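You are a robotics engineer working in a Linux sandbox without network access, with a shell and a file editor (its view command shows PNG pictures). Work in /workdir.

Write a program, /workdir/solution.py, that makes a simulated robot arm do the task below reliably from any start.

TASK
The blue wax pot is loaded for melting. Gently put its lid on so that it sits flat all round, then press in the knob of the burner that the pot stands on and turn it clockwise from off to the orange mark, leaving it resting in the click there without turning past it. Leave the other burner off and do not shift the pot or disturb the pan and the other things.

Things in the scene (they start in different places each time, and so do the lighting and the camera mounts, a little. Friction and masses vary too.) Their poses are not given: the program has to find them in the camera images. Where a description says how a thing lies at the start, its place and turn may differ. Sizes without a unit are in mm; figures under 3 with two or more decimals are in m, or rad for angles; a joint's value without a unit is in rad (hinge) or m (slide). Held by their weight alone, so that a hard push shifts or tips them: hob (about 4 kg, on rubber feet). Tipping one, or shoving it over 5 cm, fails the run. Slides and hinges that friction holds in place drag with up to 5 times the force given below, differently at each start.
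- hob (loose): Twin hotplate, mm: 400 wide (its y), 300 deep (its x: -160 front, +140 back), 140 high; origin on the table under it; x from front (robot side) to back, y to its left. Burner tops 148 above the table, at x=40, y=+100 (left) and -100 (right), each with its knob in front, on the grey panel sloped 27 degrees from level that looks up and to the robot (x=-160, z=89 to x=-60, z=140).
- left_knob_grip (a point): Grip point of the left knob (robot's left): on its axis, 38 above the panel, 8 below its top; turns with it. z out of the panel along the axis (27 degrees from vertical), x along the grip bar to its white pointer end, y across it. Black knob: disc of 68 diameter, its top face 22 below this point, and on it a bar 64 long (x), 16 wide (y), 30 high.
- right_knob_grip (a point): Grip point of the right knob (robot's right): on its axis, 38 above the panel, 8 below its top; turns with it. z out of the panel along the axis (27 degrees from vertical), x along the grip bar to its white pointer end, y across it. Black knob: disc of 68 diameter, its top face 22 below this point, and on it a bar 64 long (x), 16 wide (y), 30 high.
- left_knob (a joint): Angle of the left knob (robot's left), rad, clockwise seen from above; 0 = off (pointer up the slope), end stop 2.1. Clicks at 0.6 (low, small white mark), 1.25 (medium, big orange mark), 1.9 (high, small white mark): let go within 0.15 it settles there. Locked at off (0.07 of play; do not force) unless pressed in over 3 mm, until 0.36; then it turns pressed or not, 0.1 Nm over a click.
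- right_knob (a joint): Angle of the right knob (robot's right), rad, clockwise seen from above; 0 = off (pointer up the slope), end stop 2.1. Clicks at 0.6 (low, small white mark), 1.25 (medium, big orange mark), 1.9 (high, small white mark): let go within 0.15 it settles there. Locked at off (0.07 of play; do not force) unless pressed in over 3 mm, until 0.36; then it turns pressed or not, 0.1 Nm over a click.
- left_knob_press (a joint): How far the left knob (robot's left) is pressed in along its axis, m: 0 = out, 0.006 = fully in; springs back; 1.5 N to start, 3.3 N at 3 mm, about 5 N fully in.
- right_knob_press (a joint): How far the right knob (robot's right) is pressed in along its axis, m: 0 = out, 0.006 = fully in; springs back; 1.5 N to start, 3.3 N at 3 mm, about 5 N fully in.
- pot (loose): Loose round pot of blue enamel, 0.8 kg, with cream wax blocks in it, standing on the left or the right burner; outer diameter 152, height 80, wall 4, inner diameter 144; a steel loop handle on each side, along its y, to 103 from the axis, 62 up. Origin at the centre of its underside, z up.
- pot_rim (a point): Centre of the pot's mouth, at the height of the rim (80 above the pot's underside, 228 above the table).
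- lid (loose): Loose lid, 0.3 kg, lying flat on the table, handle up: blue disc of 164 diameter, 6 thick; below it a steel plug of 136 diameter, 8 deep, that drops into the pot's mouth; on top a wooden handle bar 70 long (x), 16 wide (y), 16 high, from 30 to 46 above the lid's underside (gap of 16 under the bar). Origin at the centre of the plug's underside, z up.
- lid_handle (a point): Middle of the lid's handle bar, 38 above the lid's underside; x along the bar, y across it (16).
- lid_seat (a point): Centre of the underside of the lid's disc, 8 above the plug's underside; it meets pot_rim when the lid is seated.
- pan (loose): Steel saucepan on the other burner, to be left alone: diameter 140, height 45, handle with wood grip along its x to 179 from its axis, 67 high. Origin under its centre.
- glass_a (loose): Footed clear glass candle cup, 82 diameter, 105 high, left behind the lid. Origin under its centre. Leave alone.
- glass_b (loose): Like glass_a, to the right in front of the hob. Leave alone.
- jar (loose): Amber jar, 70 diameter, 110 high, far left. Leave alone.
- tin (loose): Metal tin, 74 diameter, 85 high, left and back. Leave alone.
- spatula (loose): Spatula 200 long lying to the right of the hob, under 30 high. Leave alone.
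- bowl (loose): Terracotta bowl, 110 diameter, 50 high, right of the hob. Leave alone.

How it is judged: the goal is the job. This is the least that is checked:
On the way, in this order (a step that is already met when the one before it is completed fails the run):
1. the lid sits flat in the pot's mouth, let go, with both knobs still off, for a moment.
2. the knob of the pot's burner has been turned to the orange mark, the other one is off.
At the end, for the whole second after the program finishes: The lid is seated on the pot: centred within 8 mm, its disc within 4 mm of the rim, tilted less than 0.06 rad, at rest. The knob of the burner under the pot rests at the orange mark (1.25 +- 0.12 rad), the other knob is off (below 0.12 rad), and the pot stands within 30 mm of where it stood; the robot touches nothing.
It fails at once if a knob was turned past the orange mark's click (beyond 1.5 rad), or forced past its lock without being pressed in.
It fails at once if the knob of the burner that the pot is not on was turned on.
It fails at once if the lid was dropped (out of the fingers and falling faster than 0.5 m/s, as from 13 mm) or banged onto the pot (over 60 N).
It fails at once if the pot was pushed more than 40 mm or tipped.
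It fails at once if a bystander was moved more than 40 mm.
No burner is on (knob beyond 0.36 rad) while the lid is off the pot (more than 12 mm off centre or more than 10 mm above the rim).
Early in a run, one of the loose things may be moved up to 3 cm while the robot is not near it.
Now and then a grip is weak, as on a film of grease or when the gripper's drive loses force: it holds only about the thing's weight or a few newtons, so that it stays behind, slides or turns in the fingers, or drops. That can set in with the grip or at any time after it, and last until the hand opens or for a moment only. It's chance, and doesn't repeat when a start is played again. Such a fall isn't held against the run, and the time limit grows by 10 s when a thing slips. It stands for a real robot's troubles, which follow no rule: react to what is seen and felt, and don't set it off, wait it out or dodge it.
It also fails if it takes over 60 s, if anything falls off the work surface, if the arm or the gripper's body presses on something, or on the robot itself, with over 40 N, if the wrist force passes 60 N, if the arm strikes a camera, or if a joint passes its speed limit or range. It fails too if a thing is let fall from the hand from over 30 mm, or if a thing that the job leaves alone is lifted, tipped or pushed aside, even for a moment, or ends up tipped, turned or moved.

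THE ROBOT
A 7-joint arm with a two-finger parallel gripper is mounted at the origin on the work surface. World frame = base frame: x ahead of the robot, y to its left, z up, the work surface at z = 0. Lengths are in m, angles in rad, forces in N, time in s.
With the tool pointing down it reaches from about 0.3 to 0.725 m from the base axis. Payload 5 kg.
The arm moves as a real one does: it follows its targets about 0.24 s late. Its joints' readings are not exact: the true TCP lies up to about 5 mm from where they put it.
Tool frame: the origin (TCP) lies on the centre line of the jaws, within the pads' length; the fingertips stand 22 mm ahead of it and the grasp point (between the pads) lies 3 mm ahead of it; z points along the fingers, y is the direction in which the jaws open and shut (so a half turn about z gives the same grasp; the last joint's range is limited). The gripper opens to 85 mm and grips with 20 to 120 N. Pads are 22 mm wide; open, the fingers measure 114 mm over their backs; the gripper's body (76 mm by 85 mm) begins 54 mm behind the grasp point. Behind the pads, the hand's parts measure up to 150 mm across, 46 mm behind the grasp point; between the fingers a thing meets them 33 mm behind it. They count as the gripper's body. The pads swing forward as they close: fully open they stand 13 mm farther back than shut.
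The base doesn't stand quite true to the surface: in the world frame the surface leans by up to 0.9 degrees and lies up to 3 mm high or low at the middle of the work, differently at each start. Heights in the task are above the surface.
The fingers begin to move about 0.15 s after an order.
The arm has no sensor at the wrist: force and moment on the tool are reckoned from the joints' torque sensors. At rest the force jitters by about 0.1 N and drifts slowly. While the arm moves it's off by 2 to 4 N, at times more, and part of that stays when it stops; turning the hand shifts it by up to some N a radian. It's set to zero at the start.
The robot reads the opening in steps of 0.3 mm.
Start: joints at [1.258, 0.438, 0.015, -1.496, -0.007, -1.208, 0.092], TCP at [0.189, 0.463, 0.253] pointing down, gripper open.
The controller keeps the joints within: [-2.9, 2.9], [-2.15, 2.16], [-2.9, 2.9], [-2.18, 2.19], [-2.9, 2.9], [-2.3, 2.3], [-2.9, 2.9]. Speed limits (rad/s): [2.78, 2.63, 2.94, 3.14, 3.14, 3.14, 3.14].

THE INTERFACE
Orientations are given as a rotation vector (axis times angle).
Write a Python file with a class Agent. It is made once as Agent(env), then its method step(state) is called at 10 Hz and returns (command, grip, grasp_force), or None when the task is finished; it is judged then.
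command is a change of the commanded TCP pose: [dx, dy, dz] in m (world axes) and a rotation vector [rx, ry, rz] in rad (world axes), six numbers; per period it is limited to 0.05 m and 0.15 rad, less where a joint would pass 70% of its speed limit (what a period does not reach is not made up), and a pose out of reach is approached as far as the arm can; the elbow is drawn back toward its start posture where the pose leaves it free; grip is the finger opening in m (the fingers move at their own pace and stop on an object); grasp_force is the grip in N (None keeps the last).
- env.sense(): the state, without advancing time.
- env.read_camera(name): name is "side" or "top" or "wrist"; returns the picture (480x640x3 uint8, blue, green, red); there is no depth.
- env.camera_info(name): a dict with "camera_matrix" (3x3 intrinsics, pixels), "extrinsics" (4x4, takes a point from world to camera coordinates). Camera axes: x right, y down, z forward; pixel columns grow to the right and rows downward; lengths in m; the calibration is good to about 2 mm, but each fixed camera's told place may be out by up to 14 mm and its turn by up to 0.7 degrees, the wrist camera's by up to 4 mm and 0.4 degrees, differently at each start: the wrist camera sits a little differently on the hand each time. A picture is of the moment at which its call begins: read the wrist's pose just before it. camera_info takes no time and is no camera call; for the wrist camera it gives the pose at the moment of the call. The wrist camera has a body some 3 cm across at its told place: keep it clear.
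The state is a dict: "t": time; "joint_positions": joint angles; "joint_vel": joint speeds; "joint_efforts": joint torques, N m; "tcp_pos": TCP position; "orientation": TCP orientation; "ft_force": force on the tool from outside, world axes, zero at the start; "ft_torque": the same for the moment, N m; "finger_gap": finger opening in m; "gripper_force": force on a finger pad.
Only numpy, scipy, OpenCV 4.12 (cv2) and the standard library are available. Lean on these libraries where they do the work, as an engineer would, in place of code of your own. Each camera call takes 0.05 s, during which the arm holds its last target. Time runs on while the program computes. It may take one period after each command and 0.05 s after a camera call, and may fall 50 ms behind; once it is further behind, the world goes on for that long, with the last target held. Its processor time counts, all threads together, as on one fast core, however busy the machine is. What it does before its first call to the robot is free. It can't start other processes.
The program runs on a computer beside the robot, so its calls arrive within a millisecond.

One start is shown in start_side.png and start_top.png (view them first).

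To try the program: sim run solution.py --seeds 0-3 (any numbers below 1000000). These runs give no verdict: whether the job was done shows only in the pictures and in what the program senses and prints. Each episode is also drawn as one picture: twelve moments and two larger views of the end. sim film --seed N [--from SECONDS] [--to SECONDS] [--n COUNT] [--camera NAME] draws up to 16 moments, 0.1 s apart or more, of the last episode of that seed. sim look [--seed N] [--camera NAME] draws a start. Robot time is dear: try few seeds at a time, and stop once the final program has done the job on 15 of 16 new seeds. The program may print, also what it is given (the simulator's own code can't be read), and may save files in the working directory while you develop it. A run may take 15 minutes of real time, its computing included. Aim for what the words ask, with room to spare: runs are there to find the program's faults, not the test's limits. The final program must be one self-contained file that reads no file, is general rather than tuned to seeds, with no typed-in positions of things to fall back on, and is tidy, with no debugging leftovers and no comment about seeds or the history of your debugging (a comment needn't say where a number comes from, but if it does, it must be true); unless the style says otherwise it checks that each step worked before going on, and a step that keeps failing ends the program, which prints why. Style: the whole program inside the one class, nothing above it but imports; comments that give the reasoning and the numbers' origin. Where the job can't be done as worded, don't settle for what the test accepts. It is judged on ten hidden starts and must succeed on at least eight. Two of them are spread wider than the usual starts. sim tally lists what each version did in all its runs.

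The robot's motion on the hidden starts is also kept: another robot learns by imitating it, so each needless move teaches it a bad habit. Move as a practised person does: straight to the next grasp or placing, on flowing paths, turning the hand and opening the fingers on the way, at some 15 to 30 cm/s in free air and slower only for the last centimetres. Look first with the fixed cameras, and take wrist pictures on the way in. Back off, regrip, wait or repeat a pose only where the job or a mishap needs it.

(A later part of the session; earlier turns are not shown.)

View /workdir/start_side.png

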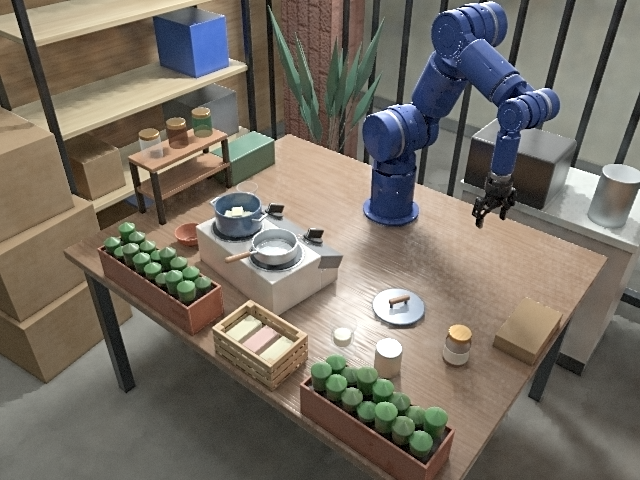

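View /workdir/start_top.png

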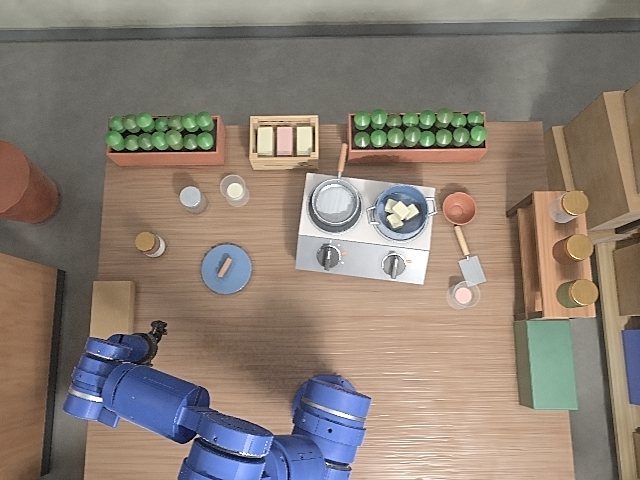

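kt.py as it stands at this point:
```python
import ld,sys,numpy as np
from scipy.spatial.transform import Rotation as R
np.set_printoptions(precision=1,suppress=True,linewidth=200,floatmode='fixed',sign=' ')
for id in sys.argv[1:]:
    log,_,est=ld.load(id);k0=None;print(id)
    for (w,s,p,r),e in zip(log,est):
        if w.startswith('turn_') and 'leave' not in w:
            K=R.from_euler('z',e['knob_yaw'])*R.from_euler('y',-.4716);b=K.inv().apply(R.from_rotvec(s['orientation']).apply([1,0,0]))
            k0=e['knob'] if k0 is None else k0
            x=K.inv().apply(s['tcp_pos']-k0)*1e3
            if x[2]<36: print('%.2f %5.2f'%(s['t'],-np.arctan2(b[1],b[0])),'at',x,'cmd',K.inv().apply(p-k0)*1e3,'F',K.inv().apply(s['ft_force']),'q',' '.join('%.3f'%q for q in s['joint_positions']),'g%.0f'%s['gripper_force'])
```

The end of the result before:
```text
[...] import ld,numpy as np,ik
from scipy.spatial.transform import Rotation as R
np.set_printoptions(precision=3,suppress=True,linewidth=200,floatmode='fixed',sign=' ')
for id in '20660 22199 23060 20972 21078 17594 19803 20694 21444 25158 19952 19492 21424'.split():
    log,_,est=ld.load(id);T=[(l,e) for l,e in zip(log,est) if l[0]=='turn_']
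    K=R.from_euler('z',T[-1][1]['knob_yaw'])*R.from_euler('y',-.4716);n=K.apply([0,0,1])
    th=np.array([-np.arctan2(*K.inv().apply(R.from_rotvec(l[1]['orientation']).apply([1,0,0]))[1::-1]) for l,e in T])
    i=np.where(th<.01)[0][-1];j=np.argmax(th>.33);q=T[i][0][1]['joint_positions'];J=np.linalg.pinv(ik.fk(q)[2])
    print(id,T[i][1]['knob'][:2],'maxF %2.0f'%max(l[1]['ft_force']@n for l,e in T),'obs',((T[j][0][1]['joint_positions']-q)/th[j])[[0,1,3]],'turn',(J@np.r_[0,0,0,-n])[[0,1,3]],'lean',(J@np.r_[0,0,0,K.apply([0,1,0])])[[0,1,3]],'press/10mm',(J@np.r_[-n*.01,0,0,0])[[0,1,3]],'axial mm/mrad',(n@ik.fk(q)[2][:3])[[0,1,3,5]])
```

```bash
cd /workdir && sed -n 680,740p solution.py; cat ld.py; cat > t6.py <<'E'
import ld,numpy as np
from scipy.spatial.transform import Rotation as R
np.set_printoptions(precision=3,suppress=True)
log,pics,est=ld.load('20660')
for p in pics:
    if p[1]=='wrist':
        c=np.linalg.inv(p[3]['extrinsics'])[:3,3];T=R.from_rotvec(p[4]['orientation']);ct=T.inv().apply(c-p[4]['tcp_pos']);print(ct);break
K=R.from_euler('y',-.4716);k=np.array([-.11,0,.1145])
for lean in(.21,.25,.33):
  for a in(0,.36,.8,1.25):
    T=K*R.from_euler('z',-a)*R.from_euler('y',lean)*R.from_euler('x',np.pi)
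    c=k+K.apply([0,0,.03])+T.apply(ct);print(lean,a,c,'r from pot axis',np.hypot(c[0]-.04,c[1]))
E
python3 t6.py; python3 kt.py 20660 | head -60
```

```text
        best = (-np.inf,)
        for yaw in np.arange(-0.8, 0.81, 0.05):
            local = self.grid(np.zeros(3), self.yaw(-yaw), 0.296, cell)
            beyond = np.maximum(abs(local[..., 0] + 0.01) - 0.15, abs(local[..., 1]) - 0.2)
            shape = (-np.sign(beyond) * (abs(beyond) < 0.03)).astype(np.float32)
            _, score, _, (i, j) = cv2.minMaxLoc(cv2.matchTemplate(grey, shape, cv2.TM_CCORR))
            middle = len(shape) // 2
            if score / abs(shape).sum() > best[0]:
                best = (score / abs(shape).sum(), points[j + middle, i + middle] * [1, 1, 0], yaw)
        score, self.hob, self.hob_yaw = best
        if score < 0.4:
            raise RuntimeError("the hob is not seen")
        # The long front edge gives the yaw more finely.
        front = np.linspace(self.on_hob(-0.16, 0.18, 0.089), self.on_hob(-0.16, -0.18, 0.089), 60)
        rays, found = self.blue_edges(view, front, front[1] * 100 - front[0] * 100, 8)
        if found.sum() > 20:
            edge = self.meet(rays[found], front[0], self.UP)[:, :2].astype(np.float32)
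            dx, dy = cv2.fitLine(1000 * edge, cv2.DIST_HUBER, 0, 0.01, 0.001)[:2, 0]
            self.hob_yaw = float(np.arctan(-dx / dy))

    def find_rim(self, view, layer, near, lid_hides=False):
        """The place within 56 mm of `near` that best shows a rim, blue inside and not outside."""
        cell = 0.002
        points = self.grid(near, Rot.identity(), 0.140, cell)
        pixels = self.project(view, points)
        seen = self.in_sight(view, pixels)
        if lid_hides:
            seen &= ~self.behind_lid(self.rays(view, pixels.reshape(-1, 2))).reshape(seen.shape)
        beyond = np.hypot(*np.mgrid[-42:43, -42:43]) * cell - self.POT_RADIUS
        inner, outer = (abs(beyond + 0.003) < 0.003), (abs(beyond - 0.003) < 0.003)
        ring = (inner / inner.sum() - outer / outer.sum()).astype(np.float32)
        scores = cv2.matchTemplate(self.sample(layer, pixels) * seen, ring, cv2.TM_CCORR)
        _, score, _, (i, j) = cv2.minMaxLoc(scores)
        return points[j + 42, i + 42], score

    def behind_lid(self, rays):
        hits = self.meet(rays, self.lid, self.lid_rot.apply(self.UP))
        return np.linalg.norm(hits - self.lid, axis=1) < self.LID_RADIUS + 0.004

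    def see_rim(self, view):
        """Adds the arc of the rim that shows past the carried lid to the pot's estimate."""
        centre = self.pot
        if not 0.03 < np.hypot(*(view.tcp - centre)[:2]) < 0.28 or view.eye[2] < centre[2] + 0.1:
            return
        if not self.rim_rays:
            centre, _ = self.find_rim(view, np.clip(view.blue / 0.15, 0, 1), centre, lid_hides=True)
        # A first sighting needs 100 degrees of arc; shorter ones then add to it.
        least = 14 if self.rim_rays else 26
        for reach in (10, 4):
            rays, found, wall = self.outline(view, centre, self.level, self.POT_RADIUS, reach)
            rays = rays[found & ~wall & ~self.behind_lid(rays)]
            if len(rays) < least:
                return
            centre, _, good = self.fit_circle(np.vstack(self.rim_rays + [rays]), centre, self.level,
                                              self.POT_RADIUS, 0.002)
        good = good[-len(rays):]
        # The surface's lean and height and the joints' errors add up to about 12 mm.
        if good.sum() >= least and good.mean() > 0.6 and abs(centre[2] - self.RIM_HEIGHT) < 0.016:
            self.pot = centre
            self.rim_rays = self.rim_rays[-5:] + [rays]

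import pickle,glob
def load(id):
    x=list(pickle.load(open('d/r%s.pkl'%id,'rb')))
    for f in sorted(glob.glob('d/r%s.p[0-9]'%id)): x[1]=x[1]+pickle.load(open(f,'rb'))
    return x
[ 0.074  0.016 -0.121]
0.21 0 [-0.083 -0.016  0.277] r from pot axis 0.12450368849928443
0.21 0.36 [-0.094 -0.05   0.272] r from pot axis 0.14305188030963567
0.21 0.8 [-0.12  -0.081  0.259] r from pot axis 0.17977871542413756
0.21 1.25 [-0.157 -0.098  0.24 ] r from pot axis 0.2197993546493758
0.25 0 [-0.078 -0.016  0.276] r from pot axis 0.11914106058113477
0.25 0.36 [-0.089 -0.051  0.27 ] r from pot axis 0.13872407422114086
0.25 0.8 [-0.116 -0.084  0.256] r from pot axis 0.1772993823488028
0.25 1.25 [-0.154 -0.102  0.237] r from pot axis 0.21891899113852534
0.33 0 [-0.067 -0.016  0.272] r from pot axis 0.1086552989696743
0.33 0.36 [-0.079 -0.054  0.266] r from pot axis 0.1304115066582114
0.33 0.8 [-0.107 -0.09   0.251] r from pot axis 0.17259980288732257
0.33 1.25 [-0.148 -0.109  0.231] r from pot axis 0.2171709227662796
20660
10.73 -0.00 at [  0.8   0.2  35.4] cmd [-0.0  0.0 33.8] F [ 1.3  0.8  0.5] q 0.259 0.372 -0.192 -2.045 0.102 -0.511 0.004 g0
10.83  0.00 at [  0.8   0.3  35.0] cmd [-0.0  0.0 33.8] F [ 1.5  0.9  0.9] q 0.259 0.372 -0.192 -2.045 0.103 -0.510 0.003 g0
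10.93  0.00 at [  0.7   0.3  34.8] cmd [-0.0  0.0 33.8] F [ 1.6 -0.2  1.5] q 0.259 0.373 -0.192 -2.045 0.103 -0.509 0.003 g0
11.03  0.00 at [  0.6   0.3  34.5] cmd [-0.0  0.0 33.8] F [ 1.5  0.1  2.0] q 0.259 0.374 -0.192 -2.045 0.103 -0.509 0.003 g1
11.13  0.00 at [  0.6   0.2  34.3] cmd [ 0.0 -0.0 32.3] F [ 2.7 -4.7  2.5] q 0.259 0.374 -0.192 -2.045 0.103 -0.508 0.003 g36
11.23  0.00 at [  0.6   0.2  34.2] cmd [ 0.0 -0.0 31.9] F [ 2.7 -4.3  2.5] q 0.259 0.375 -0.192 -2.045 0.103 -0.508 0.003 g36
11.33 -0.00 at [  0.6   0.2  33.9] cmd [ 0.0 -0.0 31.6] F [ 2.8 -3.4  2.9] q 0.259 0.376 -0.192 -2.045 0.103 -0.507 0.002 g36
11.43  0.00 at [  0.5   0.1  33.2] cmd [ 0.0 -0.0 31.2] F [ 4.2 -0.5  3.2] q 0.258 0.377 -0.192 -2.045 0.105 -0.505 0.001 g36
11.53  0.00 at [ 0.4 -0.1 32.6] cmd [  0.0   0.0  30.9] F [ 6.3  3.1  3.4] q 0.258 0.379 -0.192 -2.045 0.106 -0.504 0.001 g36
11.63  0.00 at [  0.4   0.1  32.1] cmd [ 0.1 -0.0 30.5] F [ 7.9 -3.7  3.8] q 0.257 0.380 -0.191 -2.045 0.106 -0.502 0.000 g36
11.73 -0.00 at [  0.3   0.0  31.7] cmd [ 0.1 -0.0 30.2] F [ 7.9 -0.9  3.8] q 0.257 0.381 -0.190 -2.045 0.106 -0.502 -0.000 g36
11.83 -0.00 at [  0.3   0.0  31.3] cmd [ 0.1 -0.0 29.8] F [ 8.5 -1.2  4.1] q 0.257 0.382 -0.190 -2.045 0.106 -0.501 -0.000 g36
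11.93 -0.00 at [  0.3   0.1  31.0] cmd [ 0.2 -0.0 29.5] F [ 8.7 -2.3  4.4] q 0.257 0.383 -0.190 -2.044 0.107 -0.500 -0.001 g36
12.03  0.00 at [  0.3   0.0  30.6] cmd [ 0.2 -0.1 29.1] F [ 9.2 -0.8  5.2] q 0.256 0.384 -0.190 -2.044 0.107 -0.499 -0.001 g36
12.13  0.00 at [ 0.2 -0.0 30.3] cmd [ 0.3 -0.1 28.8] F [ 9.9  0.2  5.2] q 0.256 0.385 -0.190 -2.044 0.108 -0.498 -0.002 g36
12.23  0.00 at [ 0.2 -0.0 30.0] cmd [ 0.5 -0.0 31.8] F [ 11.2   1.9  12.4] q 0.256 0.386 -0.190 -2.044 0.108 -0.497 -0.002 g37
12.33  0.00 at [ 0.1 -0.1 29.8] cmd [ 0.6 -0.0 31.8] F [ 12.8   2.5  18.9] q 0.256 0.386 -0.190 -2.044 0.109 -0.497 -0.003 g38
12.43  0.00 at [ 0.1 -0.1 29.8] cmd [  0.7   0.0  31.8] F [ 12.7   2.6  18.7] q 0.256 0.386 -0.190 -2.044 0.109 -0.497 -0.003 g38
12.53  0.00 at [ 0.1 -0.1 29.8] cmd [  0.8   0.0  31.8] F [ 12.7   2.5  18.7] q 0.256 0.386 -0.190 -2.044 0.109 -0.497 -0.003 g38
12.63  0.00 at [ 0.1 -0.1 29.8] cmd [  0.9   0.1  31.8] F [ 12.6   2.7  18.7] q 0.256 0.386 -0.190 -2.044 0.109 -0.497 -0.003 g38
12.73  0.00 at [ 0.1 -0.1 29.8] cmd [  1.0   0.1  31.8] F [ 12.6   2.6  18.6] q 0.256 0.386 -0.190 -2.044 0.109 -0.497 -0.003 g38
12.83  0.00 at [ 0.1 -0.1 29.8] cmd [  1.1   0.1  31.8] F [ 12.8   2.5  18.8] q 0.256 0.386 -0.190 -2.044 0.109 -0.497 -0.003 g38
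12.93  0.00 at [ 0.1 -0.1 29.8] cmd [  1.2   0.1  31.8] F [ 12.7   2.6  18.6] q 0.256 0.386 -0.190 -2.044 0.109 -0.497 -0.003 g38
13.03  0.00 at [ 0.1 -0.1 29.8] cmd [  1.3   0.1  31.8] F [ 12.6   2.6  18.8] q 0.256 0.386 -0.190 -2.044 0.109 -0.497 -0.003 g38
13.13  0.00 at [ 0.1 -0.1 29.8] cmd [  1.4   0.2  32.0] F [ 12.7   2.6  18.7] q 0.256 0.386 -0.190 -2.044 0.109 -0.497 -0.003 g38
13.23  0.00 at [ 0.1 -0.1 29.8] cmd [  1.5   0.2  32.0] F [ 12.7   2.6  18.7] q 0.256 0.386 -0.190 -2.044 0.109 -0.497 -0.003 g38
13.33  0.00 at [  0.2   0.1  29.8] cmd [  1.6   0.2  32.0] F [ 9.6 -2.1 18.6] q 0.256 0.386 -0.190 -2.044 0.110 -0.497 -0.003 g38
13.43  0.01 at [  0.2   0.3  29.8] cmd [  1.7   0.1  32.0] F [10.1 -8.0 19.3] q 0.254 0.386 -0.190 -2.043 0.115 -0.497 -0.000 g38
13.53  0.03 at [  0.2   0.1  29.8] cmd [  1.7   0.1  32.0] F [10.2 -0.6 19.7] q 0.249 0.386 -0.190 -2.041 0.127 -0.500 0.006 g38
13.63  0.06 at [ 0.2 -0.1 29.7] cmd [  1.8   0.1  32.3] F [ 10.5   4.2  24.1] q 0.240 0.386 -0.189 -2.038 0.145 -0.503 0.014 g38
13.73  0.10 at [ 0.2 -0.0 29.5] cmd [  1.9   0.2  32.4] F [ 11.8   4.3  32.7] q 0.230 0.386 -0.187 -2.035 0.163 -0.506 0.023 g40
13.83  0.13 at [ 0.1 -0.1 29.3] cmd [  2.0   0.2  32.4] F [ 12.6   9.0  40.2] q 0.220 0.386 -0.185 -2.033 0.181 -0.510 0.033 g40
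13.93  0.16 at [ 0.1 -0.1 29.2] cmd [  2.2   0.3  32.4] F [ 13.1  10.6  45.4] q 0.212 0.386 -0.183 -2.030 0.196 -0.512 0.040 g41
14.03  0.18 at [ 0.1 -0.0 29.4] cmd [  2.3   0.4  32.4] F [ 10.9   9.4  37.5] q 0.207 0.385 -0.182 -2.029 0.205 -0.514 0.046 g40
14.13  0.19 at [ 0.1 -0.0 29.4] cmd [  2.3   0.5  32.4] F [ 10.7   7.9  34.9] q 0.204 0.385 -0.182 -2.029 0.211 -0.515 0.049 g39
14.23  0.20 at [  0.2   0.0  29.5] cmd [  2.4   0.6  32.4] F [ 10.5   7.1  34.7] q 0.203 0.385 -0.182 -2.028 0.215 -0.516 0.052 g39
14.33  0.20 at [  0.2   0.1  29.4] cmd [  2.5   0.6  32.4] F [ 10.3   5.9  35.1] q 0.201 0.385 -0.182 -2.028 0.218 -0.516 0.054 g39
14.43  0.21 at [  0.2   0.1  29.4] cmd [  2.6   0.6  32.4] F [ 10.1   5.3  35.3] q 0.199 0.385 -0.181 -2.027 0.222 -0.517 0.056 g39
14.53  0.22 at [  0.2   0.1  29.4] cmd [  2.7   0.7  32.4] F [ 10.3   5.4  36.4] q 0.197 0.385 -0.181 -2.027 0.226 -0.518 0.059 g39
14.63  0.23 at [  0.2   0.1  29.4] cmd [  2.7   0.7  32.4] F [ 10.2   5.2  37.2] q 0.195 0.385 -0.181 -2.026 0.230 -0.519 0.061 g39
14.73  0.23 at [  0.2   0.1  29.4] cmd [  2.8   0.8  32.4] F [ 10.1   5.2  38.3] q 0.193 0.385 -0.180 -2.026 0.233 -0.519 0.063 g39
14.83  0.24 at [  0.2   0.1  29.4] cmd [  2.9   0.8  32.4] F [ 10.1   4.7  39.1] q 0.192 0.385 -0.180 -2.025 0.236 -0.520 0.065 g40
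14.93  0.24 at [  0.2   0.1  29.3] cmd [  3.0   0.8  32.4] F [  9.9   4.2  39.7] q 0.190 0.385 -0.180 -2.025 0.239 -0.520 0.067 g40
15.03  0.25 at [  0.2   0.1  29.3] cmd [  3.0   0.9  32.4] F [  9.9   4.4  40.3] q 0.189 0.385 -0.180 -2.025 0.241 -0.521 0.069 g40
15.13  0.25 at [  0.3   0.1  29.3] cmd [  3.1   0.9  32.4] F [ 10.0   4.3  41.1] q 0.188 0.385 -0.180 -2.024 0.243 -0.521 0.070 g40
15.23  0.26 at [  0.3   0.1  29.3] cmd [  3.2   0.9  32.4] F [ 10.0   3.9  41.6] q 0.187 0.385 -0.179 -2.024 0.246 -0.522 0.072 g40
15.33  0.26 at [  0.3   0.1  29.3] cmd [  3.2   1.0  32.4] F [ 10.0   4.0  42.4] q 0.185 0.385 -0.179 -2.024 0.248 -0.522 0.073 g40
15.43  0.27 at [  0.3   0.1  29.3] cmd [  3.3   1.0  32.4] F [  9.5   3.7  41.9] q 0.184 0.385 -0.179 -2.023 0.250 -0.522 0.074 g40
15.53  0.27 at [  0.4   0.2  29.5] cmd [  3.3   1.0  32.4] F [  6.9   2.6  33.4] q 0.183 0.384 -0.179 -2.023 0.252 -0.523 0.076 g39
15.63  0.28 at [  0.4   0.2  29.5] cmd [  3.4   1.0  32.4] F [  7.4   2.4  33.2] q 0.182 0.384 -0.178 -2.023 0.255 -0.523 0.078 g39
15.73  0.29 at [  0.3   0.2  29.4] cmd [  3.4   1.0  32.4] F [  9.0   2.2  35.1] q 0.180 0.384 -0.178 -2.023 0.259 -0.523 0.080 g39
15.83  0.30 at [  0.4   0.2  29.5] cmd [  3.4   1.0  32.4] F [  7.3   1.3  33.3] q 0.177 0.383 -0.178 -2.023 0.264 -0.524 0.083 g39
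15.93  0.31 at [  0.4   0.2  29.5] cmd [  3.5   1.0  32.4] F [  7.5   2.1  34.3] q 0.173 0.383 -0.177 -2.022 0.270 -0.525 0.087 g39
16.03  0.32 at [  0.4   0.2  29.5] cmd [  3.5   1.0  32.4] F [  7.6   2.0  34.2] q 0.170 0.383 -0.176 -2.022 0.276 -0.525 0.090 g39
16.13  0.33 at [  0.4   0.2  29.5] cmd [  3.5   1.0  33.6] F [  7.6   2.3  33.6] q 0.167 0.383 -0.176 -2.022 0.283 -0.526 0.094 g39
16.23  0.34 at [  0.4   0.2  29.5] cmd [  3.6   1.0  34.8] F [  7.7   2.1  32.4] q 0.163 0.382 -0.175 -2.021 0.290 -0.527 0.098 g39
16.33  0.36 at [  0.4   0.3  29.7] cmd [  3.6   1.1  36.0] F [  7.8   1.2  23.5] q 0.159 0.381 -0.175 -2.021 0.298 -0.527 0.103 g38
16.43  0.38 at [  0.5   0.3  30.1] cmd [  3.6   1.1  36.4] F [ 5.7  0.6  4.3] q 0.154 0.380 -0.175 -2.021 0.309 -0.529 0.111 g35
16.53  0.42 at [  0.5   0.4  30.8] cmd [  3.6   1.1  36.4] F [ 5.9 -0.7  2.8] q 0.147 0.377 -0.175 -2.021 0.325 -0.531 0.121 g35
Exception ignored on flushing sys.stdout:
BrokenPipeError: [Errno 32] Broken pipe
```

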